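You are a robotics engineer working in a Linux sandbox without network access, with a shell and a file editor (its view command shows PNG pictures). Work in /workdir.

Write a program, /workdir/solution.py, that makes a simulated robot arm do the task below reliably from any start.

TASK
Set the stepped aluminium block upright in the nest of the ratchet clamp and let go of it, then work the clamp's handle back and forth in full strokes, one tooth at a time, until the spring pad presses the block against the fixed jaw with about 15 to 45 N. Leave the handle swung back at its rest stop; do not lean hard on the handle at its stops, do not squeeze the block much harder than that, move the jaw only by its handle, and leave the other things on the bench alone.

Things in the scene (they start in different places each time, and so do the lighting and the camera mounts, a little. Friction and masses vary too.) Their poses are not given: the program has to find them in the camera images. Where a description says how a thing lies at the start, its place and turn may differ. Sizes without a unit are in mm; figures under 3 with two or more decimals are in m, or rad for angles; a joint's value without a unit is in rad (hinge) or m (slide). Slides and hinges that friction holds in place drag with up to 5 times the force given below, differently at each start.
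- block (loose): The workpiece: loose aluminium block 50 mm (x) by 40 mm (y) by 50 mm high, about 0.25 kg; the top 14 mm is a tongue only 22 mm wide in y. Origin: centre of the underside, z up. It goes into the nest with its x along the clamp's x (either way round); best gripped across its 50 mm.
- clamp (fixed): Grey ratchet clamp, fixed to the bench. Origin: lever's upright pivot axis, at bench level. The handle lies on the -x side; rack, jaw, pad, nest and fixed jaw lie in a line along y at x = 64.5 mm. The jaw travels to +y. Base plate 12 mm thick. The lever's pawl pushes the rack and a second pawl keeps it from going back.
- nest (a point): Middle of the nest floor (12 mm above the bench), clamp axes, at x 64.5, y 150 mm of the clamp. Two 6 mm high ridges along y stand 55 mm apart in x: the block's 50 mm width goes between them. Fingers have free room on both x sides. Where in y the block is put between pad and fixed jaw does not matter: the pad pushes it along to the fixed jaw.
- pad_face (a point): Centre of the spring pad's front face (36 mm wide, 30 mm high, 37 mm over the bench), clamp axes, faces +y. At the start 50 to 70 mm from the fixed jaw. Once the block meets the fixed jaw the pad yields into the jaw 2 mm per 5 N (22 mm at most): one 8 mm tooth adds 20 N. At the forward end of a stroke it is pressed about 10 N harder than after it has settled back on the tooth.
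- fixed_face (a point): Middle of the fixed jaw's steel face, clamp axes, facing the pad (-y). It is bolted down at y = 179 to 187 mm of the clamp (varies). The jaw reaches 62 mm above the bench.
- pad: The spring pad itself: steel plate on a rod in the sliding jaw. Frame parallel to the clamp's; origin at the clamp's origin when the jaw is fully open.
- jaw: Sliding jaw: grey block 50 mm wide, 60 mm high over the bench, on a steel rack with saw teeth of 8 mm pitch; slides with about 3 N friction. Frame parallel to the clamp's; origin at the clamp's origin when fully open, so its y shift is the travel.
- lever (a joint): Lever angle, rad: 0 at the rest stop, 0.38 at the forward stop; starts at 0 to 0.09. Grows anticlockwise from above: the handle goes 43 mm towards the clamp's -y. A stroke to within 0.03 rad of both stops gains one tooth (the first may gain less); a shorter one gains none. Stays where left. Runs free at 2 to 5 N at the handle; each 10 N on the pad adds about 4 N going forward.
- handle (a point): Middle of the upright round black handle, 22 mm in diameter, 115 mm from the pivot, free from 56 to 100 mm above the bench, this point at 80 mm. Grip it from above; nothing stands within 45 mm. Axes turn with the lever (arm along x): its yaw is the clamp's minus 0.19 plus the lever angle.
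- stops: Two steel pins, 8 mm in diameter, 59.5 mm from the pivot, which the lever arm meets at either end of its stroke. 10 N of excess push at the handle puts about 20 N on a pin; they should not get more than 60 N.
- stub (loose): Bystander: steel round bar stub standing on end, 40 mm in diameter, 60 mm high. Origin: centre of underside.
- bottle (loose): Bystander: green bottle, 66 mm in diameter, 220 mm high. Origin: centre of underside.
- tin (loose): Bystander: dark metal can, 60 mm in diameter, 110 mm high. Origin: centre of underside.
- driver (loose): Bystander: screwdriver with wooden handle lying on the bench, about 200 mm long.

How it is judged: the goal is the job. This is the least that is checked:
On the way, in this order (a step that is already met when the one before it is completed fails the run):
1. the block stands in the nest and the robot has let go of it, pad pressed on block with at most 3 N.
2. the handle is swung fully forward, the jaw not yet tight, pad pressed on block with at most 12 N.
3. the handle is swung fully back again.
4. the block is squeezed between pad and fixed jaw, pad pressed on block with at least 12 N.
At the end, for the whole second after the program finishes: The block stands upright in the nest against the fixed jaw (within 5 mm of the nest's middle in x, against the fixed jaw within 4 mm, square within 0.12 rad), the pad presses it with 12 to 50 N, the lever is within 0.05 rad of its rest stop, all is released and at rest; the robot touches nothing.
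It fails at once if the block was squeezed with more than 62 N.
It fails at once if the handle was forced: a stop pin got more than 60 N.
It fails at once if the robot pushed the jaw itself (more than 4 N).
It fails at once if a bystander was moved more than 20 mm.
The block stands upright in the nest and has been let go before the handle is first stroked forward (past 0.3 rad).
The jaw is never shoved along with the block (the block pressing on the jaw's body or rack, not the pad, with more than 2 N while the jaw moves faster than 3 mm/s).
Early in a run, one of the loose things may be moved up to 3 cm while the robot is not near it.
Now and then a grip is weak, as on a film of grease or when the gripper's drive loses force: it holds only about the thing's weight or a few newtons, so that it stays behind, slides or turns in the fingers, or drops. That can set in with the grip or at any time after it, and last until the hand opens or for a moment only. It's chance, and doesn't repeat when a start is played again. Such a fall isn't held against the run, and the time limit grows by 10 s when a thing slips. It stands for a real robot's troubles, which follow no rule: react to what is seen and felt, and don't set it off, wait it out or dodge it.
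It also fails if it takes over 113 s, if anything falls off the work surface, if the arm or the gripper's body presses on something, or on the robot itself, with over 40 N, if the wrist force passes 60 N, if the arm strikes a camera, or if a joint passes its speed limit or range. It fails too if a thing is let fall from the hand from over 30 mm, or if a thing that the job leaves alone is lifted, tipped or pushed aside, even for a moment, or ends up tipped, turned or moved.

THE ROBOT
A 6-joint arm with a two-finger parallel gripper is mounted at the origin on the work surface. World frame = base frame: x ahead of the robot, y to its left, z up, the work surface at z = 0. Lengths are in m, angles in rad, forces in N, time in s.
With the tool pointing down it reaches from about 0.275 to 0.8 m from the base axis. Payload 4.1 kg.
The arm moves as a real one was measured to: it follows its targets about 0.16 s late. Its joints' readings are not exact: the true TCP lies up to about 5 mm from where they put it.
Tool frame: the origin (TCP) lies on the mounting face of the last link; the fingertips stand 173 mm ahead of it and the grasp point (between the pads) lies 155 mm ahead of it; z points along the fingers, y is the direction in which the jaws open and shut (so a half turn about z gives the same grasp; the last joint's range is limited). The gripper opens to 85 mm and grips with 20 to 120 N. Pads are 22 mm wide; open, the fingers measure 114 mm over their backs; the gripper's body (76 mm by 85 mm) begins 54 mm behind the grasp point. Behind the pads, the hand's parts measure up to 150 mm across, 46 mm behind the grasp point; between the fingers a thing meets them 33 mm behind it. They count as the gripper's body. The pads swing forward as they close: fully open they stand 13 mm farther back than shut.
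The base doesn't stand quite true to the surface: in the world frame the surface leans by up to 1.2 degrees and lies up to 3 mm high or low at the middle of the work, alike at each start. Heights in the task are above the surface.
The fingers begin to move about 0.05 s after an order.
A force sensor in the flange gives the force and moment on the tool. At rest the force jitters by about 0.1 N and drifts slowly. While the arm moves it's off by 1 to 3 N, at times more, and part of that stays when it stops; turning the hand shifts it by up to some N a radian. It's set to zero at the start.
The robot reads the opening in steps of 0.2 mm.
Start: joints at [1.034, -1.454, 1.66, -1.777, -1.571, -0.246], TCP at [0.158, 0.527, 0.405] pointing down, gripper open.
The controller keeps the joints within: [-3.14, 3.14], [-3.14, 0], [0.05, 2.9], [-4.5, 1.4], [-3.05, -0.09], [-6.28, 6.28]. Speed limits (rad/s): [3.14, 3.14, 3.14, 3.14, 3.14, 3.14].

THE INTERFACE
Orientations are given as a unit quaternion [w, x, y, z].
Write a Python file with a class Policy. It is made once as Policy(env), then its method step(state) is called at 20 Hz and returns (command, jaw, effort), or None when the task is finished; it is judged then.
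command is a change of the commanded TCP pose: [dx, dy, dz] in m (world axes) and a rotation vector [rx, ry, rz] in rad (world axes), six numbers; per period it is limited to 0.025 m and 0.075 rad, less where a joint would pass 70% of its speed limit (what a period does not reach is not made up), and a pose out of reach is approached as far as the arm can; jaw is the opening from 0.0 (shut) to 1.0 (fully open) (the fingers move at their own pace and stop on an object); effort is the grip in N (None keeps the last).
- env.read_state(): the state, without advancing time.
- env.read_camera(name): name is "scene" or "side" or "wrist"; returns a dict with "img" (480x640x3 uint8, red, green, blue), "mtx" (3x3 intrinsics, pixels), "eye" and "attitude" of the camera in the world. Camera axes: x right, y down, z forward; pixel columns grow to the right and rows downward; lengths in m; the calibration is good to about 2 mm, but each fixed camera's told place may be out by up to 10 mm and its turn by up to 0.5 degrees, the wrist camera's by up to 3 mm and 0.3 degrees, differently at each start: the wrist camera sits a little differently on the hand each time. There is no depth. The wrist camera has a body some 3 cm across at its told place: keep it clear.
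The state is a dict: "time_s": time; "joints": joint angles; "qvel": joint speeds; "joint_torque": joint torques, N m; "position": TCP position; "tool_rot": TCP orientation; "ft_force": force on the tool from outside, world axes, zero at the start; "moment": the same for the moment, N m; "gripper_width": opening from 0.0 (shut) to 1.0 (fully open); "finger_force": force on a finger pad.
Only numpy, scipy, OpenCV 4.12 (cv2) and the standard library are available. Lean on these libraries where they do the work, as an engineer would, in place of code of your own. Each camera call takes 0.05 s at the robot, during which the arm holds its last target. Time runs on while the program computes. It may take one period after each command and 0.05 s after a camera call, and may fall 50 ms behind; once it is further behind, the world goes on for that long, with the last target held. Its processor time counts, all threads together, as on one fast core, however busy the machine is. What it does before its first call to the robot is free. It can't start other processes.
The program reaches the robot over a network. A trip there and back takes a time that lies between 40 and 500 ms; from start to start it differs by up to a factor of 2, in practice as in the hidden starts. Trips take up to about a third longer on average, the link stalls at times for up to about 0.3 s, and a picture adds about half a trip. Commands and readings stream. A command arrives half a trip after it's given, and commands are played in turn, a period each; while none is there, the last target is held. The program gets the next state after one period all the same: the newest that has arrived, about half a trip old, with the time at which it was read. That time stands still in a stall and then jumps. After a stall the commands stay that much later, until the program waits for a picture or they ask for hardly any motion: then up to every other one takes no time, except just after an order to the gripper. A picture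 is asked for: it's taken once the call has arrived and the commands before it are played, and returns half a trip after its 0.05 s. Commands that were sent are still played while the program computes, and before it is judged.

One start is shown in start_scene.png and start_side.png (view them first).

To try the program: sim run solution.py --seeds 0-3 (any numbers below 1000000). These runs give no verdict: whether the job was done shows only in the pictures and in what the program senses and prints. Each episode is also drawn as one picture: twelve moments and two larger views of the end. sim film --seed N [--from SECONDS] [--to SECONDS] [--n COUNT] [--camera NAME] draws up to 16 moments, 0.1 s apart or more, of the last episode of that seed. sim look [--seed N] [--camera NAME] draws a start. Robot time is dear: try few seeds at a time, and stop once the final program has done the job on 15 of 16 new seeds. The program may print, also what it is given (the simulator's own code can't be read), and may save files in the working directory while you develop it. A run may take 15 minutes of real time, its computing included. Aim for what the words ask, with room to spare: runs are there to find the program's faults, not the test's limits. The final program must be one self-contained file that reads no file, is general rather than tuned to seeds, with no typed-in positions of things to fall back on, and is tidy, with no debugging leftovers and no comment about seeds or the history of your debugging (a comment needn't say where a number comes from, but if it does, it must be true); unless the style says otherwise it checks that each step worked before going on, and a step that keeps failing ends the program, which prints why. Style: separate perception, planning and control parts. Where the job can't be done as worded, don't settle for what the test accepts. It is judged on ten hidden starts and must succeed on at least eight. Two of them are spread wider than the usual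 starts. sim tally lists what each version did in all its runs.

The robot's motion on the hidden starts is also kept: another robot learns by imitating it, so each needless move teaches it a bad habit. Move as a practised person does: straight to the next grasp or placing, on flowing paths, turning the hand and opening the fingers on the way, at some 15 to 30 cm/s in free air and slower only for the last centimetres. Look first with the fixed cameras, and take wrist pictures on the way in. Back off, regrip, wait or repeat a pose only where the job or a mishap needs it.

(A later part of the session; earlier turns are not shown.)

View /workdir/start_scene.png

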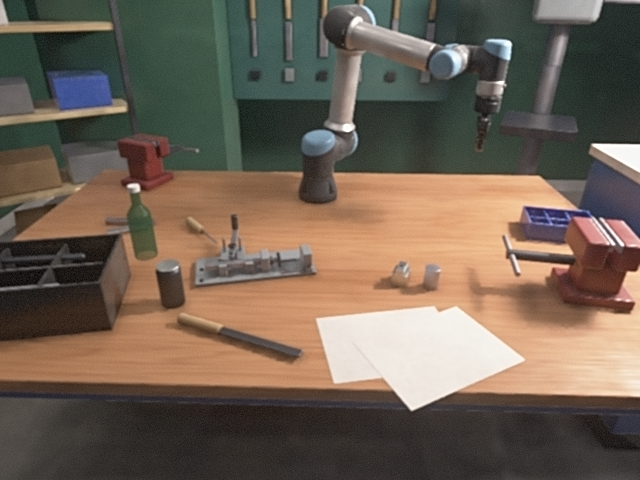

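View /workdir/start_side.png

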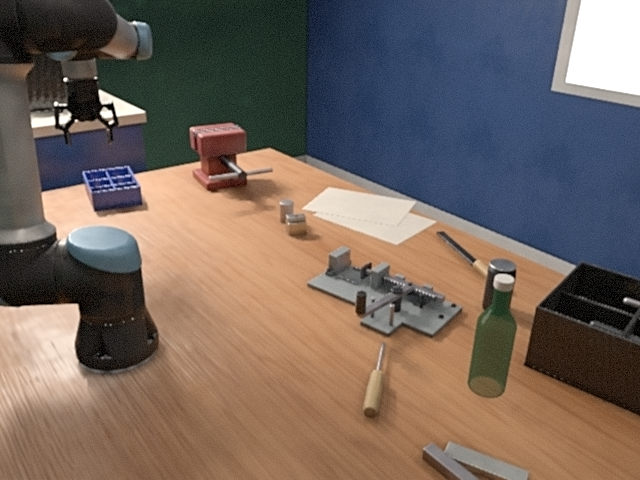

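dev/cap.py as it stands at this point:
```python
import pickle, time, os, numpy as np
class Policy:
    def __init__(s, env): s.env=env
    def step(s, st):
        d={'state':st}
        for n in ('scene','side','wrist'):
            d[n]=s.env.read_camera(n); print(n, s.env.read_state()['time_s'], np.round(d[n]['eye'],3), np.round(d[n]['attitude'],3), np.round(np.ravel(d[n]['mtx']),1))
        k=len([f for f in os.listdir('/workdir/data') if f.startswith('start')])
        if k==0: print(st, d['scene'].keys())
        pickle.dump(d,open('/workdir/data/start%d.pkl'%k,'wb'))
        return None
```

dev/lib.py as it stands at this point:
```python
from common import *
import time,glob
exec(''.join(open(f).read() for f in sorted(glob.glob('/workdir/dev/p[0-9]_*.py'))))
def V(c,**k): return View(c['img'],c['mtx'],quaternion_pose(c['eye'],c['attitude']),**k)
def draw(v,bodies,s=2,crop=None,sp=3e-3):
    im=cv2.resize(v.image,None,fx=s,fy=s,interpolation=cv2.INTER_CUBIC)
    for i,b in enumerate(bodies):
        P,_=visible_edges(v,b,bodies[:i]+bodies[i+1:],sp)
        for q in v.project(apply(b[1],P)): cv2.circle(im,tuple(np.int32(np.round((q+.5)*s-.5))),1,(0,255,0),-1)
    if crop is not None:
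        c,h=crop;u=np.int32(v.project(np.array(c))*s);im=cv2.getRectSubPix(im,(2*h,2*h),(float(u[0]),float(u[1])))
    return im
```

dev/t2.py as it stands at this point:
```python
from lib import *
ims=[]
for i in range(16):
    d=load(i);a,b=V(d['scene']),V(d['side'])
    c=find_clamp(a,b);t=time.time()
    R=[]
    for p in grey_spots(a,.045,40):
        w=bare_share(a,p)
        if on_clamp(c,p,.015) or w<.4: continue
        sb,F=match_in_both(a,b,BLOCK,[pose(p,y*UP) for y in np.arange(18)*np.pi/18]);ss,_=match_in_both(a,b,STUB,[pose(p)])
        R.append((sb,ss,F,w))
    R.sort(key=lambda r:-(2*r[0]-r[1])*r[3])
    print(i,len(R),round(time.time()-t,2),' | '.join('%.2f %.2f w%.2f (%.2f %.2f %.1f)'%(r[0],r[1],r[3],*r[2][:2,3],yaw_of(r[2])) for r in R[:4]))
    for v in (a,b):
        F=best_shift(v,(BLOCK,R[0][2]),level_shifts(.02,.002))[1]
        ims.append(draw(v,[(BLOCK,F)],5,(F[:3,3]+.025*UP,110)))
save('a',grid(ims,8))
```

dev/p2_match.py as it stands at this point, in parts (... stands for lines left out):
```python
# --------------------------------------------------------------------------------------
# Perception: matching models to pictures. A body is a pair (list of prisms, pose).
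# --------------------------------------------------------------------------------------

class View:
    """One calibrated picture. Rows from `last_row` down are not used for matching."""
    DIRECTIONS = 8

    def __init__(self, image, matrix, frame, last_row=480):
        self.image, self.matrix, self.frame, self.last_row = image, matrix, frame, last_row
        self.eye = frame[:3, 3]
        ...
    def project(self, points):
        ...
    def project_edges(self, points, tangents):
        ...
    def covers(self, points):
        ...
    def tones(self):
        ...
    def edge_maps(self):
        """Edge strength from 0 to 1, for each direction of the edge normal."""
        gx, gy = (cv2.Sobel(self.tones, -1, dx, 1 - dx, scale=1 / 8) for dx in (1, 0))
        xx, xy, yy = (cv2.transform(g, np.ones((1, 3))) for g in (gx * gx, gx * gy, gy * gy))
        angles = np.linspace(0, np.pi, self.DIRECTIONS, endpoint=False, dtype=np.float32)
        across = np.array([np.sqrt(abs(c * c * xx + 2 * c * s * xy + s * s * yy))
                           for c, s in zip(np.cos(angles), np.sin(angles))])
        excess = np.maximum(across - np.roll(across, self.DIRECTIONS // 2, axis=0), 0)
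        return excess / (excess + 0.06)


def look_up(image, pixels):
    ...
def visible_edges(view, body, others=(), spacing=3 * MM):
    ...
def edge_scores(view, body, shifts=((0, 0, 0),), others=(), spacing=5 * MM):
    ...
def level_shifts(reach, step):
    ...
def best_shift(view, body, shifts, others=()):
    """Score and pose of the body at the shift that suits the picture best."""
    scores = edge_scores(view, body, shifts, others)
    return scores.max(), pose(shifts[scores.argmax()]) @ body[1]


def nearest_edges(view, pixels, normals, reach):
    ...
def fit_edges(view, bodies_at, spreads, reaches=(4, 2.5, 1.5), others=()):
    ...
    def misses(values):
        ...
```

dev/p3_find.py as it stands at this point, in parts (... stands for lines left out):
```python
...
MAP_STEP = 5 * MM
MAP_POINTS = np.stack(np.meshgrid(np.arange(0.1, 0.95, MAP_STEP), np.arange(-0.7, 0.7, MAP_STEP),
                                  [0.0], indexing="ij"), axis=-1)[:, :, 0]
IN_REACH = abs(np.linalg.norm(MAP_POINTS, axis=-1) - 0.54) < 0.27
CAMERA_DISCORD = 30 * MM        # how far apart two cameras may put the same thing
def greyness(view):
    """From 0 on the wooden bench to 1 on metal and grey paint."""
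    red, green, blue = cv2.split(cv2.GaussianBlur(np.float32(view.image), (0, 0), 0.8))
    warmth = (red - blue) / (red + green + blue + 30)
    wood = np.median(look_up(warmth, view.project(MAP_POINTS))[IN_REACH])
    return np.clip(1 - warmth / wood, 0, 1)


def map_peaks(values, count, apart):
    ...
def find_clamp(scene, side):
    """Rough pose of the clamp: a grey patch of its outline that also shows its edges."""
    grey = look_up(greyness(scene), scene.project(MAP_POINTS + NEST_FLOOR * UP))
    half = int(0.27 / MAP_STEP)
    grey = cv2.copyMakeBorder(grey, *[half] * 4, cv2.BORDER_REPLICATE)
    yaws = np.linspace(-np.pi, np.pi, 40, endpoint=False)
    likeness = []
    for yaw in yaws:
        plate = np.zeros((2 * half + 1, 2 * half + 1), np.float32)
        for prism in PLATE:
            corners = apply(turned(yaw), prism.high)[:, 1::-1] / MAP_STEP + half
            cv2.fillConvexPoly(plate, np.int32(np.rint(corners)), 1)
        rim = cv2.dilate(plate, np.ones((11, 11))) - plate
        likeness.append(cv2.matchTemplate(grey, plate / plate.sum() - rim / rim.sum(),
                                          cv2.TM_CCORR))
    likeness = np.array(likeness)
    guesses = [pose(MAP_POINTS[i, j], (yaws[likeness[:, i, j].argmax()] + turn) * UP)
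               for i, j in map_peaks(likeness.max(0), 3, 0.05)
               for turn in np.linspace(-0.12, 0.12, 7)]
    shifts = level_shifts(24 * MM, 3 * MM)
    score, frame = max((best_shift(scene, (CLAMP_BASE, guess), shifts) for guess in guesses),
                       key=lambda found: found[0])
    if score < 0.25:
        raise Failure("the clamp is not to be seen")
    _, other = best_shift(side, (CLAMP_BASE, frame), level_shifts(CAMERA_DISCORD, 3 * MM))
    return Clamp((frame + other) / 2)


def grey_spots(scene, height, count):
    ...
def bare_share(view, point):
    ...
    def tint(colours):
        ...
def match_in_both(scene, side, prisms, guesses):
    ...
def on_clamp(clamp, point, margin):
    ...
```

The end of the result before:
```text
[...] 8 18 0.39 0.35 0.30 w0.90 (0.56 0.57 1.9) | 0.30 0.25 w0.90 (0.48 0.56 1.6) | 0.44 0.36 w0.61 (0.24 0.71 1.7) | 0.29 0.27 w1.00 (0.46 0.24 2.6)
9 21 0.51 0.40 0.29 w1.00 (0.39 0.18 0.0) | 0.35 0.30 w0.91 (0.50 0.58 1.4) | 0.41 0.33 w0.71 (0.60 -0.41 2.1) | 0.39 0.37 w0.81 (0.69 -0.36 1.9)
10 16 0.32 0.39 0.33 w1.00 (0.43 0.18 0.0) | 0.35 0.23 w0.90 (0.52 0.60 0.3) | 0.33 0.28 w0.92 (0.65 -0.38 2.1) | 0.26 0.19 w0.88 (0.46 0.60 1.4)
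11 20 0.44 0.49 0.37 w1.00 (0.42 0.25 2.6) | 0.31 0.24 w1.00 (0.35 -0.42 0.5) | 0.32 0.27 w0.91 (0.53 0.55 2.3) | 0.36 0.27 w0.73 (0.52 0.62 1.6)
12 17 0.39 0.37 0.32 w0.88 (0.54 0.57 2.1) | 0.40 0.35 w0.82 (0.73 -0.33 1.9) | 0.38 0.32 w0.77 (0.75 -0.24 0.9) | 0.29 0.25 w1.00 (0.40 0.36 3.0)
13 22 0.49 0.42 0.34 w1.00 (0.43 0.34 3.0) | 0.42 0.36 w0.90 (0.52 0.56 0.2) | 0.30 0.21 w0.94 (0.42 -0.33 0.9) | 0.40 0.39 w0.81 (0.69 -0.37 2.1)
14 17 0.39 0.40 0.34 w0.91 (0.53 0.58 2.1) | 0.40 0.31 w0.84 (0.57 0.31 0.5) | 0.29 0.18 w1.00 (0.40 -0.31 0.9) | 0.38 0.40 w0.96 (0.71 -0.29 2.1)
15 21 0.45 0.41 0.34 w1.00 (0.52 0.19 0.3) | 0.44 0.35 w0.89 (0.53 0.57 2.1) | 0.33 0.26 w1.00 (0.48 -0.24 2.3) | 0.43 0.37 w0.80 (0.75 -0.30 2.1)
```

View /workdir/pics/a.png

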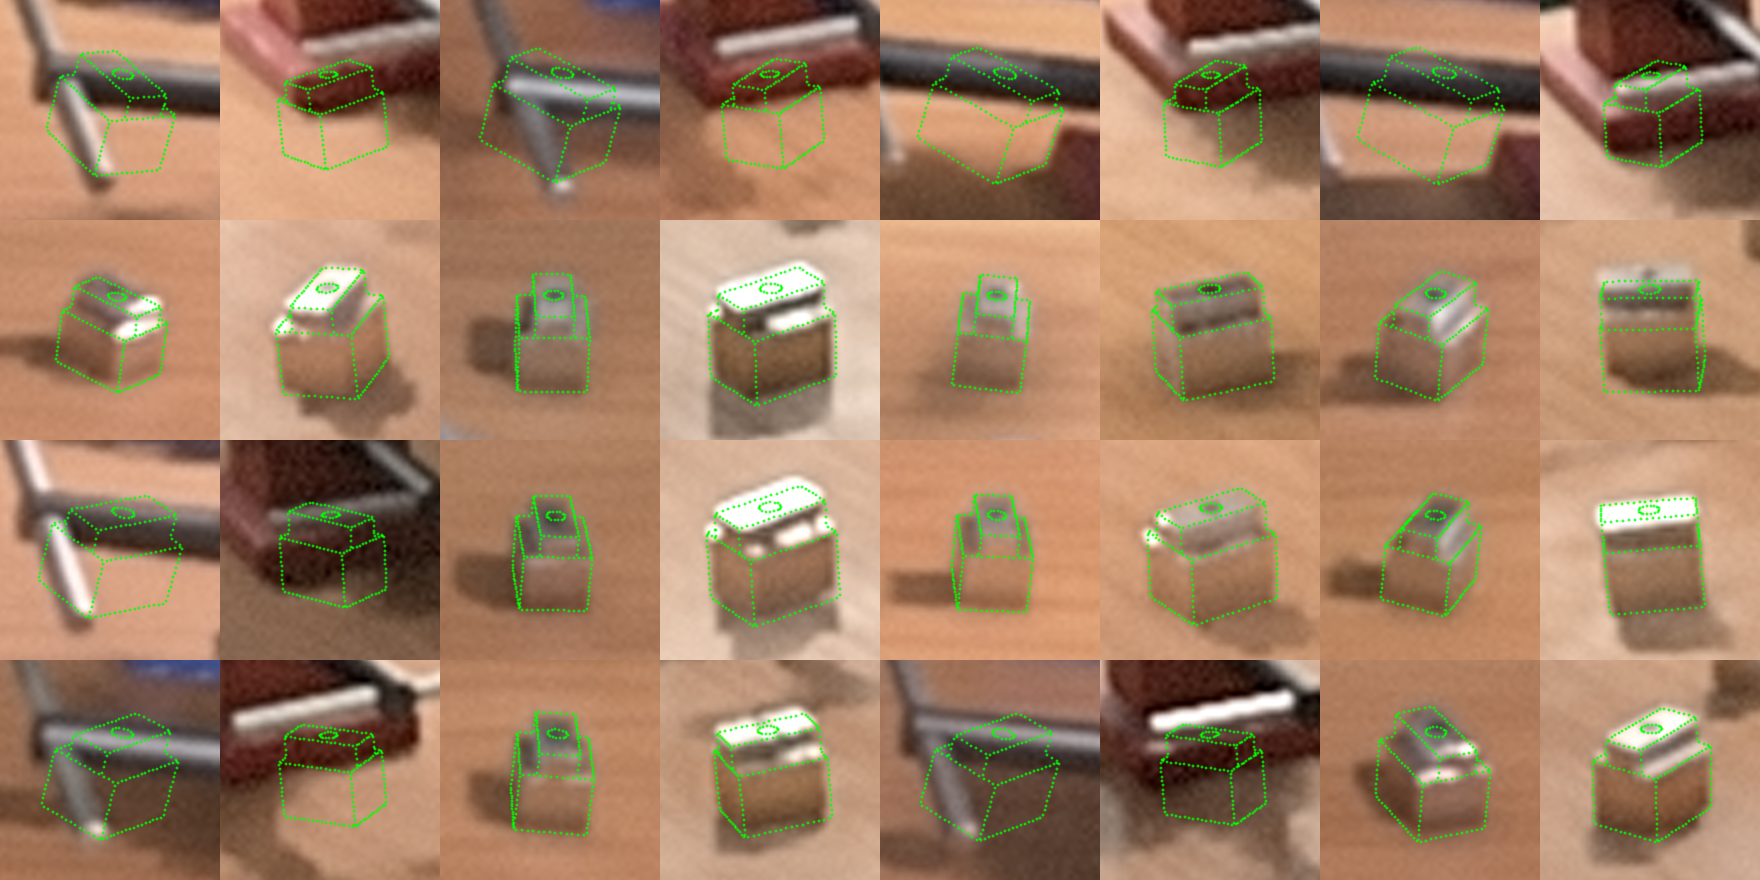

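```bash
cd /workdir; for i in $(seq 16 39); do sim run dev/cap.py --seeds $i >/dev/null; done; cd dev
sed -i 's/excess + 0.06/excess + 0.035/' p2_match.py
cat > t2.py <<'E'
from lib import *
ims=[]
top=np.stack(np.meshgrid(np.linspace(-20,20,5),[-7,0,7],[50]),-1)[:,:,0]*MM
def feats(v,g,F):
    angles = np.linspace(0, 2 * np.pi, 48, endpoint=False)
    circle = np.c_[np.cos(angles), np.sin(angles)] @ v.frame[:3, :2].T
    rings = F[:3,3] + 25 * MM * UP + np.multiply.outer([48 * MM, 56 * MM,64*MM], circle)
    return look_up(g,v.project(apply(F,top))).mean(), look_up(v.em,v.project(rings)).mean()
for i in range(40):
    d=load(i);a,b=V(d['scene']),V(d['side']);G=[greyness(a),greyness(b)];a.em=a.edge_maps.mean(0);b.em=b.edge_maps.mean(0)
    c=find_clamp(a,b);t=time.time()
    R=[]
    for p in grey_spots(a,.045,40):
        w=bare_share(a,p)
        if on_clamp(c,p,.015) or w<.4: continue
        sb,F=match_in_both(a,b,BLOCK,[pose(p,y*UP) for y in np.arange(12)*np.pi/12]);ss,_=match_in_both(a,b,STUB,[pose(p)])
        f=[];FF=[]
        for v,g in zip((a,b),G):
            s,Fv=best_shift(v,(BLOCK,F),level_shifts(.018,.002));f+=[s,*feats(v,g,Fv)];FF.append(Fv)
        q=(f[0]+f[3]-f[2]-f[5])/2*min(1,f[1]/.4)*min(1,f[4]/.25)*w-max(0,ss-sb)
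        R.append((q,sb,ss,F,w,f,FF))
    R.sort(key=lambda r:-r[0])
    print(i,'c %.2f %.2f %.2f'%(*c.frame[:2,3],yaw_of(c.frame)),np.int32(1e3*(R[0][6][0]-R[0][6][1])[:2,3]),' | '.join('Q%.2f %.2f %.2f w%.2f (%.2f %.2f) %s'%(r[0],r[1],r[2],r[4],*r[3][:2,3],np.int32(np.array(r[5])*100)) for r in R[:2]))
    for v,F in zip((a,b),R[0][6]): ims.append(draw(v,[(BLOCK,F)],4,(F[:3,3]+.025*UP,85),5e-3))
save('a',grid(ims,10))
E
export OMP_NUM_THREADS=1 OPENBLAS_NUM_THREADS=1; python3 t2.py
```

View /workdir/pics/a.png

```text
0 c 0.57 -0.19 -0.24 [12 21] Q0.32 0.42 0.31 w1.00 (0.44 0.17) [40 55 11 43 60 10] | Q0.21 0.40 0.39 w0.79 (0.51 -0.36) [34 43 13 51 85 18]
1 c 0.61 -0.02 0.20 [-12  -4] Q0.17 0.43 0.40 w0.67 (0.52 -0.39) [40 84 17 45 48 17] | Q0.14 0.43 0.38 w0.56 (0.29 0.66) [ 34  92  16  51 100  19]
2 c 0.57 -0.10 -0.20 [-8  0] Q0.35 0.46 0.41 w1.00 (0.36 0.34) [47 53 11 46 92 11] | Q0.16 0.37 0.28 w0.69 (0.33 -0.63) [47 55 18 25 32  7]
3 c 0.59 -0.07 0.04 [21 17] Q0.37 0.48 0.39 w1.00 (0.41 0.17) [42 66 11 54 67 11] | Q0.26 0.57 0.37 w0.79 (0.55 0.62) [53 70 23 60 26 24]
4 c 0.57 -0.19 -0.24 [-10  16] Q0.34 0.43 0.38 w1.00 (0.36 0.30) [44 52 10 45 78 12] | Q0.22 0.42 0.30 w0.84 (0.52 0.63) [54 48 23 40 35 18]
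5 c 0.57 -0.17 -0.12 [ -2 -15] Q0.38 0.50 0.45 w1.00 (0.47 0.09) [46 74 10 54 97 14] | Q0.18 0.39 0.33 w0.66 (0.31 -0.66) [41 41 17 38 84  8]
6 c 0.57 -0.12 -0.04 [  2 -15] Q0.37 0.49 0.46 w1.00 (0.41 0.26) [43 63 12 54 40 11] | Q0.17 0.55 0.54 w0.50 (0.21 0.72) [ 59  94  17  49 100  21]
7 c 0.54 -0.20 -0.16 [21 17] Q0.38 0.49 0.41 w1.00 (0.47 0.23) [44 70 11 53 49 10] | Q0.15 0.35 0.33 w0.71 (0.68 -0.03) [37 68 14 34 56 15]
8 c 0.54 -0.10 0.12 [23 -2] Q0.20 0.52 0.43 w0.61 (0.23 0.71) [ 54  76  15  49 100  23] | Q0.13 0.32 0.33 w0.81 (0.64 0.10) [26 67 14 39 42 17]
9 c 0.58 -0.06 0.12 [20 13] Q0.37 0.47 0.36 w1.00 (0.39 0.18) [49 51 10 46 96  9] | Q0.16 0.46 0.47 w0.62 (0.29 0.67) [34 78 19 58 86 19]
10 c 0.54 -0.16 -0.20 [10 -5] Q0.37 0.48 0.42 w1.00 (0.43 0.18) [49 53 10 44 52 10] | Q0.15 0.34 0.29 w0.68 (0.69 -0.00) [27 60 13 45 42 16]
11 c 0.59 -0.19 -0.24 [ -6 -27] Q0.44 0.57 0.44 w1.00 (0.42 0.25) [49 51 10 63 90 13] | Q0.12 0.36 0.24 w0.68 (0.33 -0.65) [40 56 20 28 21  8]
12 c 0.63 -0.15 -0.16 [ -2 -27] Q0.21 0.43 0.40 w0.82 (0.73 -0.33) [34 46 16 51 75 18] | Q0.15 0.41 0.56 w1.00 (0.65 0.23) [34 52 11 49 54 13]
13 c 0.60 -0.20 -0.12 [12  0] Q0.35 0.50 0.41 w1.00 (0.44 0.35) [48 60 11 51 32 17] | Q0.22 0.45 0.45 w0.81 (0.69 -0.37) [32 42 15 58 55 19]
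14 c 0.65 -0.02 0.20 [18  8] Q0.28 0.47 0.38 w0.84 (0.57 0.31) [42 68 11 52 84 15] | Q0.16 0.42 0.44 w0.72 (0.57 -0.35) [39 87 14 46 28 19]
15 c 0.61 -0.13 -0.24 [16 15] Q0.39 0.46 0.40 w1.00 (0.53 0.19) [45 59  8 53 71 13] | Q0.23 0.48 0.43 w0.77 (0.50 -0.29) [39 65 14 56 49 19]
16 c 0.62 -0.15 -0.08 [23 15] Q0.37 0.47 0.36 w1.00 (0.40 0.27) [43 56 10 52 71 11] | Q0.19 0.43 0.43 w0.73 (0.52 -0.29) [41 80 17 47 81 19]
17 c 0.61 -0.21 -0.08 [24  7] Q0.30 0.45 0.40 w0.92 (0.55 0.24) [49 85 14 44 64 13] | Q0.22 0.52 0.27 w0.72 (0.54 0.63) [50 85 24 55 27 19]
18 c 0.55 -0.00 -0.20 [21 -1] Q0.33 0.49 0.44 w0.95 (0.49 0.24) [45 49 14 53 97 14] | Q0.17 0.46 0.46 w0.64 (0.31 0.68) [ 42  99  19  53 100  21]
19 c 0.61 -0.09 -0.24 [-2  4] Q0.36 0.47 0.39 w1.00 (0.49 0.25) [46 71 12 49 69 10] | Q0.14 0.41 0.42 w0.59 (0.52 -0.39) [42 58 16 40 25 12]
20 c 0.60 -0.06 0.00 [25 17] Q0.40 0.49 0.38 w1.00 (0.40 0.19) [43 61 10 55 71  9] | Q0.19 0.53 0.52 w0.61 (0.22 0.71) [ 54  89  17  56 100  31]
21 c 0.55 -0.19 -0.20 [18 23] Q0.39 0.52 0.45 w0.97 (0.48 0.29) [59 52 13 48 38 13] | Q0.15 0.48 0.49 w0.59 (0.22 0.72) [ 39  87  18  63 100  28]
22 c 0.61 -0.16 0.08 [-8 -4] Q0.30 0.44 0.39 w0.92 (0.50 0.24) [46 74 13 45 36 11] | Q0.15 0.49 0.53 w0.56 (0.22 0.71) [ 39  96  16  61 100  19]
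23 c 0.51 -0.19 -0.20 [27 14] Q0.31 0.43 0.33 w1.00 (0.49 0.36) [41 61 10 45 55 14] | Q0.25 0.47 0.28 w0.90 (0.52 0.59) [49 65 18 46 41 21]
24 c 0.62 -0.20 0.00 [19  8] Q0.28 0.40 0.35 w1.00 (0.43 0.38) [40 69 11 38 52 11] | Q0.27 0.54 0.35 w0.84 (0.55 0.61) [53 68 23 56 53 22]
25 c 0.60 -0.09 -0.08 [ 6 -5] Q0.39 0.50 0.45 w1.00 (0.47 0.15) [48 68  9 52 95 14] | Q0.18 0.46 0.46 w0.64 (0.31 0.67) [41 85 18 52 94 17]
26 c 0.67 -0.08 0.12 [27 10] Q0.38 0.49 0.38 w1.00 (0.38 0.25) [47 63 11 52 85 11] | Q0.19 0.52 0.48 w0.62 (0.22 0.72) [ 53  85  17  55 100  30]
27 c 0.52 -0.23 -0.08 [  3 -12] Q0.20 0.55 0.44 w0.61 (0.23 0.73) [ 57  95  19  53 100  25] | Q0.19 0.44 0.48 w1.00 (0.54 0.13) [45 72 11 43 19 14]
28 c 0.54 -0.17 -0.24 [-28   8] Q0.25 0.43 0.33 w0.91 (0.52 0.59) [46 49 17 45 32 19] | Q0.09 0.31 0.26 w0.66 (0.71 0.00) [34 57 16 29 83 19]
29 c 0.60 -0.23 -0.12 [31  4] Q0.32 0.40 0.31 w1.00 (0.41 0.18) [41 65 13 44 63  9] | Q0.24 0.52 0.31 w0.78 (0.56 0.62) [52 65 24 52 40 20]
30 c 0.56 -0.17 0.04 [27  7] Q0.41 0.52 0.34 w1.00 (0.40 0.17) [45 65  9 59 89 12] | Q0.19 0.50 0.46 w0.59 (0.31 0.67) [42 90 19 60 99 18]
31 c 0.54 -0.27 0.00 [21  8] Q0.36 0.49 0.40 w1.00 (0.47 0.38) [43 62 11 54 76 16] | Q0.23 0.52 0.35 w0.81 (0.53 0.62) [50 71 22 53 47 24]
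32 c 0.61 -0.03 -0.12 [-2  0] Q0.35 0.45 0.43 w1.00 (0.44 0.32) [43 72 12 48 62  9] | Q0.10 0.36 0.37 w0.77 (0.74 -0.12) [36 86 16 38 17 19]
33 c 0.61 -0.04 -0.16 [14 29] Q0.28 0.41 0.40 w1.00 (0.53 0.30) [37 69 11 42 50 13] | Q0.17 0.48 0.48 w0.54 (0.23 0.69) [ 37  65  17  62 100  20]
34 c 0.56 -0.10 0.08 [2 8] Q0.32 0.42 0.35 w1.00 (0.38 0.29) [42 70 11 42 64 10] | Q0.15 0.34 0.33 w0.73 (0.65 0.11) [31 56 13 40 77 16]
35 c 0.51 -0.23 0.20 [30 -1] Q0.29 0.44 0.36 w1.00 (0.53 0.19) [38 69 13 49 44 15] | Q0.25 0.57 0.39 w0.77 (0.54 0.62) [52 69 22 62 25 29]
36 c 0.54 -0.06 -0.04 [21 13] Q0.40 0.49 0.39 w1.00 (0.40 0.23) [45 69 10 57 92 11] | Q0.14 0.47 0.50 w0.62 (0.31 0.68) [33 81 20 63 99 21]
37 c 0.59 -0.22 0.08 [25  0] Q0.23 0.36 0.26 w1.00 (0.40 0.25) [40 56 13 31 37 12] | Q0.14 0.43 0.42 w0.49 (0.54 -0.42) [43 76 15 42 57 15]
38 c 0.58 -0.04 0.04 [ -4 -10] Q0.38 0.53 0.53 w1.00 (0.41 0.32) [45 60 11 60 80 17] | Q0.19 0.40 0.31 w0.64 (0.30 -0.66) [49 37 18 39 35  7]
39 c 0.59 -0.01 -0.12 [-30   2] Q0.27 0.46 0.32 w0.89 (0.54 0.59) [54 79 20 45 47 18] | Q0.19 0.39 0.38 w0.74 (0.55 -0.34) [44 71 15 39 23 14]
```

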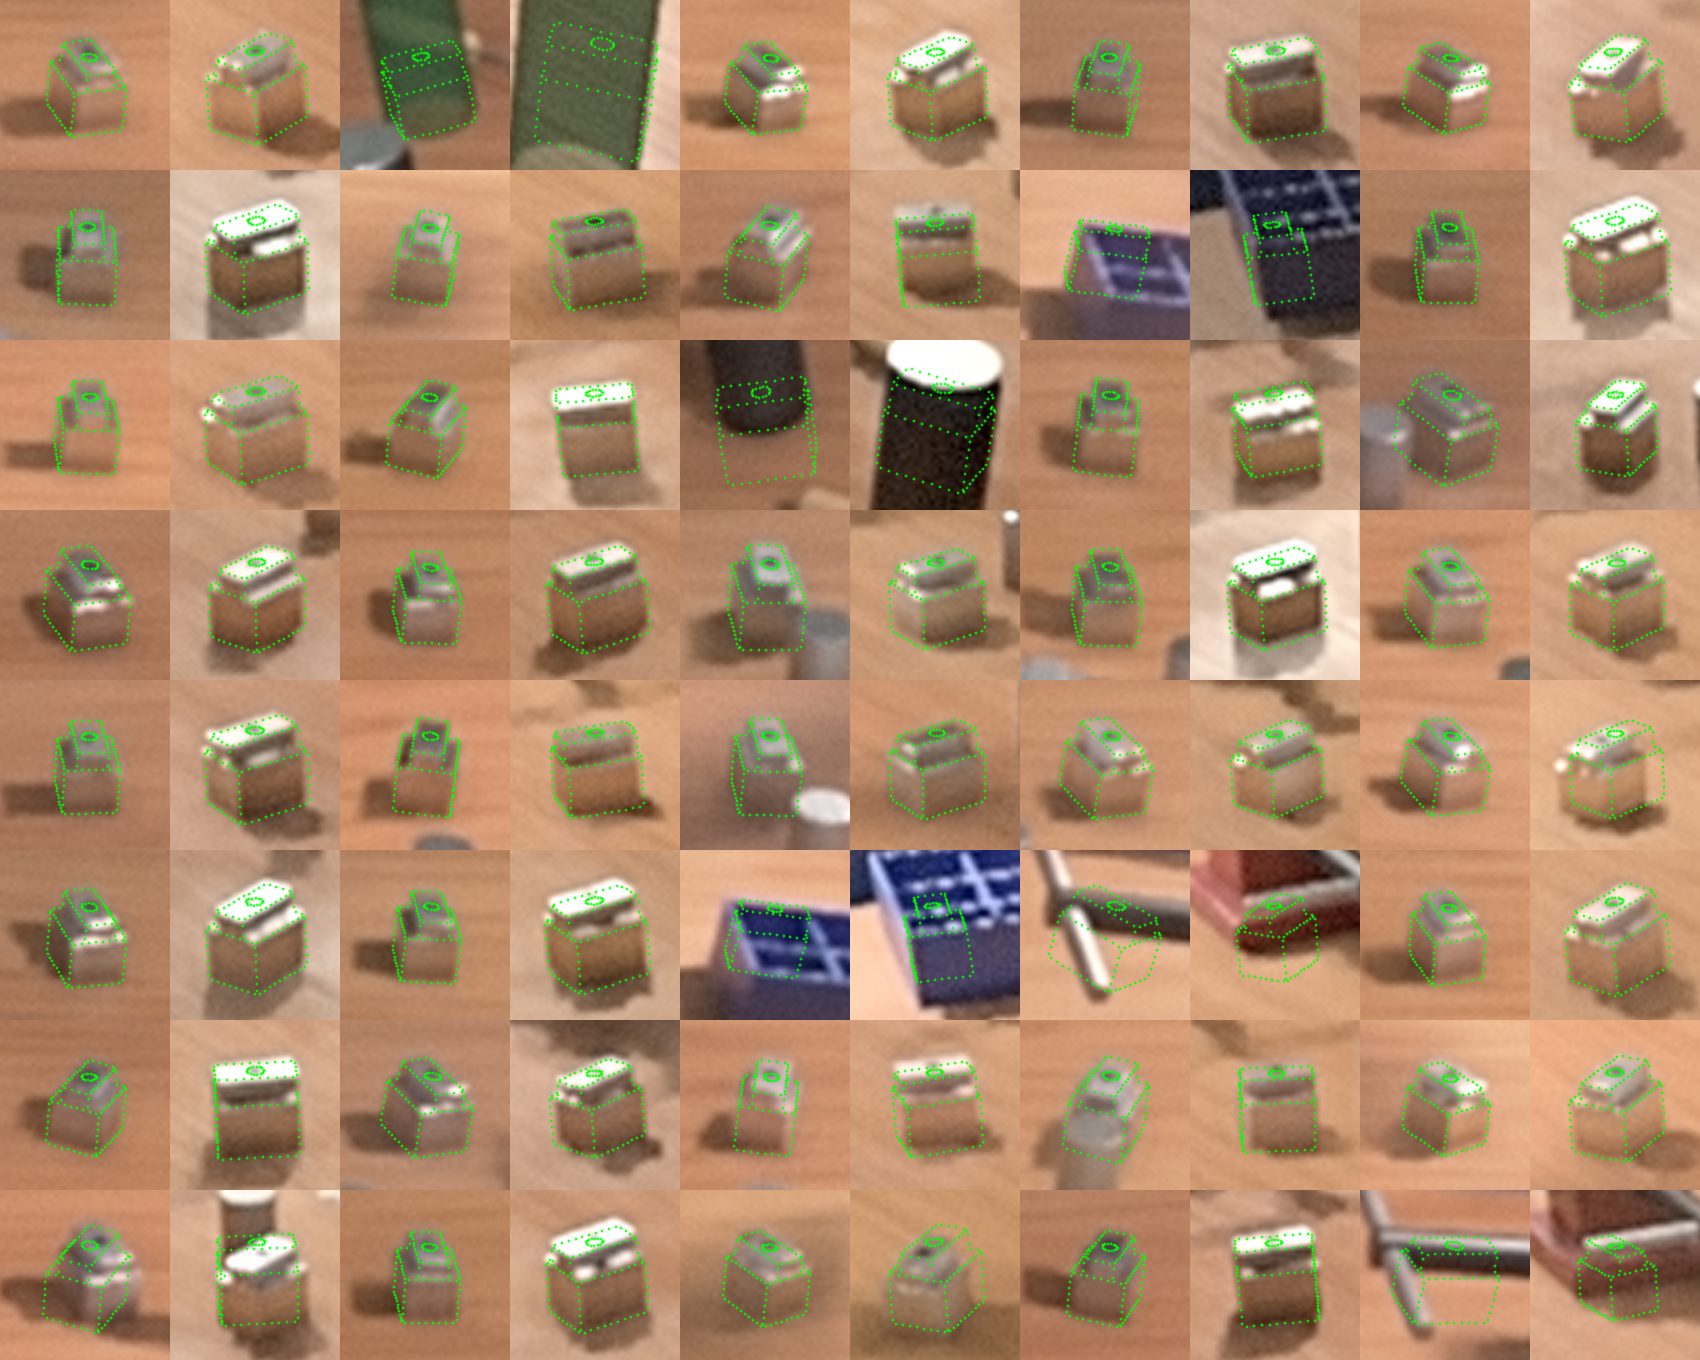

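```bash
cd /workdir/dev; cat > p3_find.py <<'E'
# --------------------------------------------------------------------------------------
# Perception: the fixed cameras
# --------------------------------------------------------------------------------------

MAP_STEP = 5 * MM
MAP_POINTS = np.stack(np.meshgrid(np.arange(0.1, 0.95, MAP_STEP), np.arange(-0.7, 0.7, MAP_STEP),
                                  [0.0], indexing="ij"), axis=-1)[:, :, 0]
IN_REACH = abs(np.linalg.norm(MAP_POINTS, axis=-1) - 0.54) < 0.27


def bench_colour(view):
    return np.median(look_up(view.image, view.project(MAP_POINTS[IN_REACH][None, ::40]))[0], 0)


def tint(colours):
    return colours / (colours.sum(-1, keepdims=True) + 1)


def greyness(view):
    """From 0 on the wooden bench to 1 on metal and grey paint."""
    def warmth(red, green, blue):
        return (red - blue) / (red + green + blue + 30)

    colours = cv2.split(cv2.GaussianBlur(np.float32(view.image), (0, 0), 0.8))
    return np.clip(1 - warmth(*colours) / float(warmth(*bench_colour(view))), 0, 1)


def map_peaks(values, count, apart):
    """Cells of the highest local maxima of a bench map."""
    size = 2 * round(apart / MAP_STEP) + 1
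    cells = np.argwhere((values == cv2.dilate(values, np.ones((size, size)))) & IN_REACH)
    return sorted(map(tuple, cells), key=lambda cell: -values[cell])[:count]


def on_plate(clamp, point, margin=0.0):
    local = apply(np.linalg.inv(clamp.frame), point)[:2]
    return any(((local > prism.low[0, :2] - margin) & (local < prism.low[2, :2] + margin)).all()
               for prism in PLATE)


def grey_plates(view):
    """Poses at which a grey patch has about the outline of the clamp's plate."""
    half = round(0.27 / MAP_STEP)
    grey = look_up(greyness(view), view.project(MAP_POINTS + NEST_FLOOR * UP))
    grey = cv2.copyMakeBorder(grey, *[half] * 4, cv2.BORDER_REPLICATE)
    yaws = np.linspace(-np.pi, np.pi, 40, endpoint=False)
    likeness = []
    for yaw in yaws:
        plate = np.zeros((2 * half + 1, 2 * half + 1), np.float32)
        for prism in PLATE:
            corners = apply(turned(yaw), prism.high)[:, 1::-1] / MAP_STEP + half
            cv2.fillConvexPoly(plate, np.int32(np.rint(corners)), 1)
        rim = cv2.dilate(plate, np.ones((11, 11))) - plate
        template = plate / plate.sum() - rim / rim.sum()
        likeness.append(cv2.matchTemplate(grey, template, cv2.TM_CCORR))
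    likeness = np.array(likeness)
    return [pose(MAP_POINTS[i, j], yaws[likeness[:, i, j].argmax()] * UP)
            for i, j in map_peaks(likeness.max(0), 3, 50 * MM)]


def find_clamp(scene, side):
    """The clamp, roughly, and for each camera the shift that makes the two agree on it."""
    shifts = level_shifts(24 * MM, 3 * MM)
    first = best_of(best_shift(scene, (CLAMP_BASE, guess @ turned(turn)), shifts)
                    for guess in grey_plates(scene) for turn in np.linspace(-0.12, 0.12, 9))
    if first.score < 0.3:
        raise Failure("the clamp is not to be seen")
    second = best_shift(side, (CLAMP_BASE, first.frame), level_shifts(50 * MM, 2.5 * MM),
                        Clamp(first.frame).bodies()[1:])
    half = (second.frame - first.frame)[:3, 3] / 2
    return Clamp(pose(half) @ first.frame), (half, -half)


def grey_spots(view, grey):
    """Places on the bench where something small and grey is seen at the block's height."""
    spots = cv2.morphologyEx(grey, cv2.MORPH_TOPHAT, np.ones((23, 23)))
    spots = cv2.GaussianBlur(spots, (0, 0), 2.5) - cv2.GaussianBlur(spots, (0, 0), 9)
    spots = look_up(spots, view.project(MAP_POINTS + 46 * MM * UP))
    return [MAP_POINTS[cell] for cell in map_peaks(spots, 50, 15 * MM) if spots[cell] > 0.05]


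def metal_likeness(view, grey, frame):
    """How well the colours at a block's pose suit bare metal that stands on the bench.

    Such metal is grey on top, and mirrors the wood in its sides.
    """
    centre = apply(frame, 25 * MM * UP)
    angles = np.linspace(0, 2 * np.pi, 32, endpoint=False)
    circle = np.c_[np.cos(angles), np.sin(angles)] @ view.frame[:3, :2].T
    pixels = view.project(centre + np.multiply.outer([5, 12, 18, 23, 48, 56], circle) * MM)
    colours, wood = np.float32(look_up(view.image, pixels)), bench_colour(view)
    hues, wood_hue = tint(colours) - 1 / 3, tint(wood) - 1 / 3
    woodiness = hues @ wood_hue / (wood_hue @ wood_hue)
    stray = np.linalg.norm(hues - woodiness.clip(0, 1.6)[..., None] * wood_hue, axis=-1)
    plain = (stray < 0.04) & (colours.sum(-1) > 0.3 * wood.sum())
    grey_top = min(np.percentile(look_up(grey, pixels[:4]), 93) / 0.3, 1)
    return plain[:4].mean() * (plain & (woodiness > 0.4))[4:].mean() ** 0.5 * grey_top


def match_in_both(views, prisms, guesses):
    """The matches, one in each view, of the guess that suits both views best."""
    shifts = level_shifts(18 * MM, 2.5 * MM)
    firsts = sorted((best_shift(views[0], (prisms, guess), shifts) for guess in guesses),
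                    key=lambda match: -match.score)
    pairs = [(first, best_shift(views[1], (prisms, first.frame), shifts)) for first in firsts]
    return max(pairs, key=lambda pair: pair[0].score + pair[1].score)


def mean_match(matches):
    return Match(*(np.mean(values, axis=0) for values in zip(*matches)))


def find_blocks(scene, side, clamp):
    """Rough poses of the things on the bench that may be the block, the likeliest first."""
    greys = {view: greyness(view) for view in (scene, side)}
    found = []
    for views in ((scene, side), (side, scene)):
        for spot in grey_spots(views[0], greys[views[0]]):
            if on_plate(clamp, spot, 15 * MM):
                continue
            if min(metal_likeness(view, greys[view] + 1, pose(spot)) for view in views) < 0.4:
                continue
            guesses = [pose(spot, yaw * UP) for yaw in np.arange(12) * np.pi / 12]
            matches = match_in_both(views, BLOCK, guesses)
            block, stub = mean_match(matches), mean_match(match_in_both(views, STUB, guesses[:1]))
            colour = np.prod([metal_likeness(view, greys[view], match.frame)
                              for view, match in zip(views, matches)])
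            shape = block.score - 0.2 - 1.5 * max(stub.score - block.score, 0)
            found.append(Match(shape * colour, block.frame))
    distinct = []
    for match in sorted(found, key=lambda match: -match.score):
        if all(np.linalg.norm((match.frame - kept.frame)[:3, 3]) > 35 * MM for kept in distinct):
            distinct.append(match)
    return distinct


E
python3 - <<'E'
s=open('p2_match.py').read()
s=s.replace('''class View:''','''Match = namedtuple("Match", "score frame")


def best_of(matches):
    return max(matches, key=lambda match: match.score)


class View:''').replace("return scores.max(), pose(shifts[scores.argmax()]) @ body[1]","return Match(scores.max(), pose(shifts[scores.argmax()]) @ body[1])")
open('p2_match.py','w').write(s)
E
cat > t2.py <<'E'
from lib import *
import sys
ims=[]
for i in range(int(sys.argv[1]),int(sys.argv[2])):
    d=load(i);a,b=V(d['scene']),V(d['side']);t=time.time()
    c,sh=find_clamp(a,b)
    a.eye+=sh[0];b.eye+=sh[1]
    R=find_blocks(a,b,c)
    print(i,'%.2fs c %.2f %.2f %.2f'%(time.time()-t,*c.frame[:2,3],yaw_of(c.frame)),np.int32(2e3*sh[0][:2]),' | '.join('Q%.2f (%.2f %.2f %.1f)'%(r[0],*r[1][:2,3],yaw_of(r[1])) for r in R[:3]))
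    for v in (a,b):
        F=best_shift(v,(BLOCK,R[0][1]),level_shifts(.012,.002))[1]; ims.append(draw(v,[(BLOCK,F)],4,(F[:3,3]+.025*UP,85),5e-3))
save('a',grid(ims,10))
E
export OMP_NUM_THREADS=1 OPENBLAS_NUM_THREADS=1; python3 t2.py 0 40
```

View /workdir/pics/a.png

```text
0 0.93s c 0.57 -0.19 -0.25 [-10  -9] Q0.23 (0.44 0.17 0.3) | Q0.10 (0.31 -0.65 1.6) | Q0.09 (0.48 -0.19 2.4)
1 0.91s c 0.60 -0.02 0.22 [-30 -19] Q0.23 (0.63 -0.42 2.1) | Q0.23 (0.57 0.25 0.0) | Q0.10 (0.36 -0.53 1.8)
2 0.91s c 0.57 -0.10 -0.22 [15  5] Q0.26 (0.36 0.34 0.3) | Q0.10 (0.61 0.30 1.0) | Q0.08 (0.47 -0.12 2.9)
3 0.98s c 0.59 -0.07 0.03 [-12  -7] Q0.28 (0.41 0.17 2.9) | Q0.14 (0.35 -0.31 0.5) | Q0.11 (0.30 -0.59 2.6)
4 0.98s c 0.57 -0.19 -0.22 [ 2 -7] Q0.24 (0.35 0.30 0.5) | Q0.13 (0.30 -0.65 1.3) | Q0.11 (0.65 0.29 2.6)
5 0.91s c 0.57 -0.17 -0.10 [ 2 15] Q0.30 (0.47 0.09 0.0) | Q0.12 (0.64 0.29 1.0) | Q0.10 (0.47 -0.17 2.4)
6 0.92s c 0.57 -0.12 -0.06 [ 0 17] Q0.28 (0.41 0.26 2.9) | Q0.12 (0.33 -0.64 1.3) | Q0.10 (0.30 -0.58 2.6)
7 0.89s c 0.54 -0.20 -0.16 [0 2] Q0.29 (0.48 0.24 2.6) | Q0.13 (0.32 -0.64 1.8) | Q0.12 (0.66 0.29 2.6)
8 0.86s c 0.53 -0.10 0.13 [-32 -17] Q0.24 (0.45 0.23 2.9) | Q0.11 (0.59 -0.19 1.8) | Q0.08 (0.65 0.08 2.4)
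9 1.05s c 0.58 -0.06 0.13 [-17  -2] Q0.28 (0.38 0.18 0.0) | Q0.11 (0.46 -0.09 1.6) | Q0.10 (0.81 -0.12 1.0)
10 0.90s c 0.54 -0.16 -0.16 [-7  2] Q0.28 (0.43 0.18 0.0) | Q0.10 (0.33 -0.63 1.3) | Q0.09 (0.44 -0.17 1.6)
11 1.06s c 0.59 -0.19 -0.25 [12 22] Q0.36 (0.42 0.25 2.6) | Q0.12 (0.39 -0.39 0.5) | Q0.10 (0.53 -0.23 0.8)
12 1.16s c 0.63 -0.15 -0.16 [-25   5] Q0.22 (0.36 0.35 2.4) | Q0.11 (0.75 -0.24 0.8) | Q0.08 (0.53 -0.15 2.4)
13 0.98s c 0.60 -0.20 -0.13 [-10 -12] Q0.31 (0.43 0.34 2.9) | Q0.10 (0.45 0.58 1.3) | Q0.09 (0.32 -0.64 2.6)
14 1.00s c 0.65 -0.03 0.19 [-12  -7] Q0.25 (0.57 0.31 0.5) | Q0.10 (0.34 -0.63 2.6) | Q0.09 (0.56 -0.07 1.6)
15 0.94s c 0.61 -0.13 -0.22 [-17 -14] Q0.28 (0.52 0.19 0.3) | Q0.09 (0.52 -0.13 2.4) | Q0.08 (0.32 -0.64 1.8)
16 1.07s c 0.62 -0.15 -0.09 [-15 -12] Q0.29 (0.40 0.27 0.0) | Q0.13 (0.67 0.29 0.8) | Q0.09 (0.34 -0.63 2.6)
17 0.83s c 0.61 -0.21 -0.06 [-15  -7] Q0.25 (0.55 0.24 0.0) | Q0.11 (0.32 -0.64 2.6) | Q0.09 (0.74 -0.29 0.8)
18 1.03s c 0.55 -0.00 -0.22 [-17   5] Q0.26 (0.49 0.24 0.0) | Q0.10 (0.38 -0.30 0.3) | Q0.10 (0.35 -0.32 0.3)
19 0.91s c 0.61 -0.09 -0.22 [12  5] Q0.27 (0.49 0.25 0.3) | Q0.13 (0.40 -0.36 0.5) | Q0.09 (0.32 -0.64 2.6)
20 0.96s c 0.60 -0.06 0.00 [-15  -7] Q0.31 (0.40 0.19 0.0) | Q0.10 (0.38 -0.31 0.3) | Q0.09 (0.33 0.63 1.3)
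21 0.96s c 0.55 -0.19 -0.22 [-20 -14] Q0.35 (0.47 0.29 2.9) | Q0.12 (0.64 0.27 2.9) | Q0.11 (0.32 -0.64 2.6)
22 0.84s c 0.61 -0.16 0.07 [ 7 -2] Q0.25 (0.50 0.24 0.0) | Q0.13 (0.69 -0.32 1.8) | Q0.11 (0.76 -0.23 1.3)
23 0.89s c 0.51 -0.19 -0.22 [-22 -12] Q0.24 (0.49 0.36 0.3) | Q0.12 (0.33 -0.63 1.3) | Q0.08 (0.42 -0.19 1.6)
24 0.85s c 0.62 -0.20 0.00 [-17  -9] Q0.22 (0.42 0.37 0.5) | Q0.10 (0.36 -0.37 2.1) | Q0.10 (0.31 -0.65 1.3)
25 1.12s c 0.60 -0.09 -0.09 [5 5] Q0.30 (0.47 0.15 0.3) | Q0.12 (0.34 -0.63 2.1) | Q0.07 (0.27 -0.57 1.8)
26 0.89s c 0.67 -0.08 0.10 [-12   2] Q0.29 (0.37 0.25 0.0) | Q0.11 (0.81 -0.13 1.0) | Q0.09 (0.40 -0.33 1.0)
27 0.93s c 0.52 -0.23 -0.10 [-39 -17] Q0.27 (0.53 0.12 0.0) | Q0.10 (0.34 -0.63 1.3) | Q0.09 (0.79 -0.18 0.8)
28 0.93s c 0.54 -0.17 -0.25 [-17 -19] Q0.26 (0.58 0.37 2.6) | Q0.11 (0.32 -0.63 1.3) | Q0.11 (0.29 -0.58 2.6)
29 0.92s c 0.60 -0.23 -0.13 [-27  -2] Q0.25 (0.40 0.17 0.3) | Q0.11 (0.30 -0.59 2.6) | Q0.11 (0.33 -0.64 2.6)
30 1.20s c 0.56 -0.17 0.03 [-12  -2] Q0.32 (0.40 0.17 2.6) | Q0.08 (0.46 -0.18 0.8) | Q0.08 (0.40 -0.35 0.8)
31 0.76s c 0.54 -0.27 0.00 [-12   0] Q0.30 (0.47 0.38 0.3) | Q0.10 (0.61 -0.38 2.1) | Q0.10 (0.65 0.29 2.6)
32 0.83s c 0.61 -0.03 -0.09 [17 10] Q0.25 (0.44 0.32 2.9) | Q0.12 (0.31 -0.65 1.8) | Q0.09 (0.76 -0.29 2.1)
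33 0.90s c 0.61 -0.04 -0.13 [-10 -14] Q0.21 (0.53 0.29 2.6) | Q0.13 (0.74 -0.12 2.1) | Q0.12 (0.32 -0.65 1.6)
34 0.91s c 0.56 -0.10 0.07 [ 5 -2] Q0.22 (0.38 0.29 0.5) | Q0.12 (0.83 -0.11 2.4) | Q0.11 (0.32 -0.65 1.3)
35 1.15s c 0.51 -0.23 0.22 [-25  -9] Q0.27 (0.53 0.18 0.3) | Q0.11 (0.41 -0.37 0.5) | Q0.11 (0.51 0.63 1.0)
36 1.17s c 0.54 -0.07 -0.06 [-7 -7] Q0.31 (0.39 0.23 0.0) | Q0.11 (0.32 -0.64 2.1) | Q0.09 (0.39 -0.35 0.8)
37 0.86s c 0.59 -0.22 0.10 [-12  -2] Q0.16 (0.40 0.25 0.5) | Q0.13 (0.33 -0.35 1.0) | Q0.12 (0.30 -0.58 2.6)
38 1.18s c 0.58 -0.04 0.06 [17 12] Q0.33 (0.41 0.32 2.6) | Q0.14 (0.40 -0.30 0.8) | Q0.12 (0.58 0.53 2.9)
39 0.85s c 0.59 -0.01 -0.12 [ -7 -17] Q0.20 (0.41 0.32 0.3) | Q0.10 (0.33 -0.64 1.6) | Q0.06 (0.67 0.27 2.6)
```

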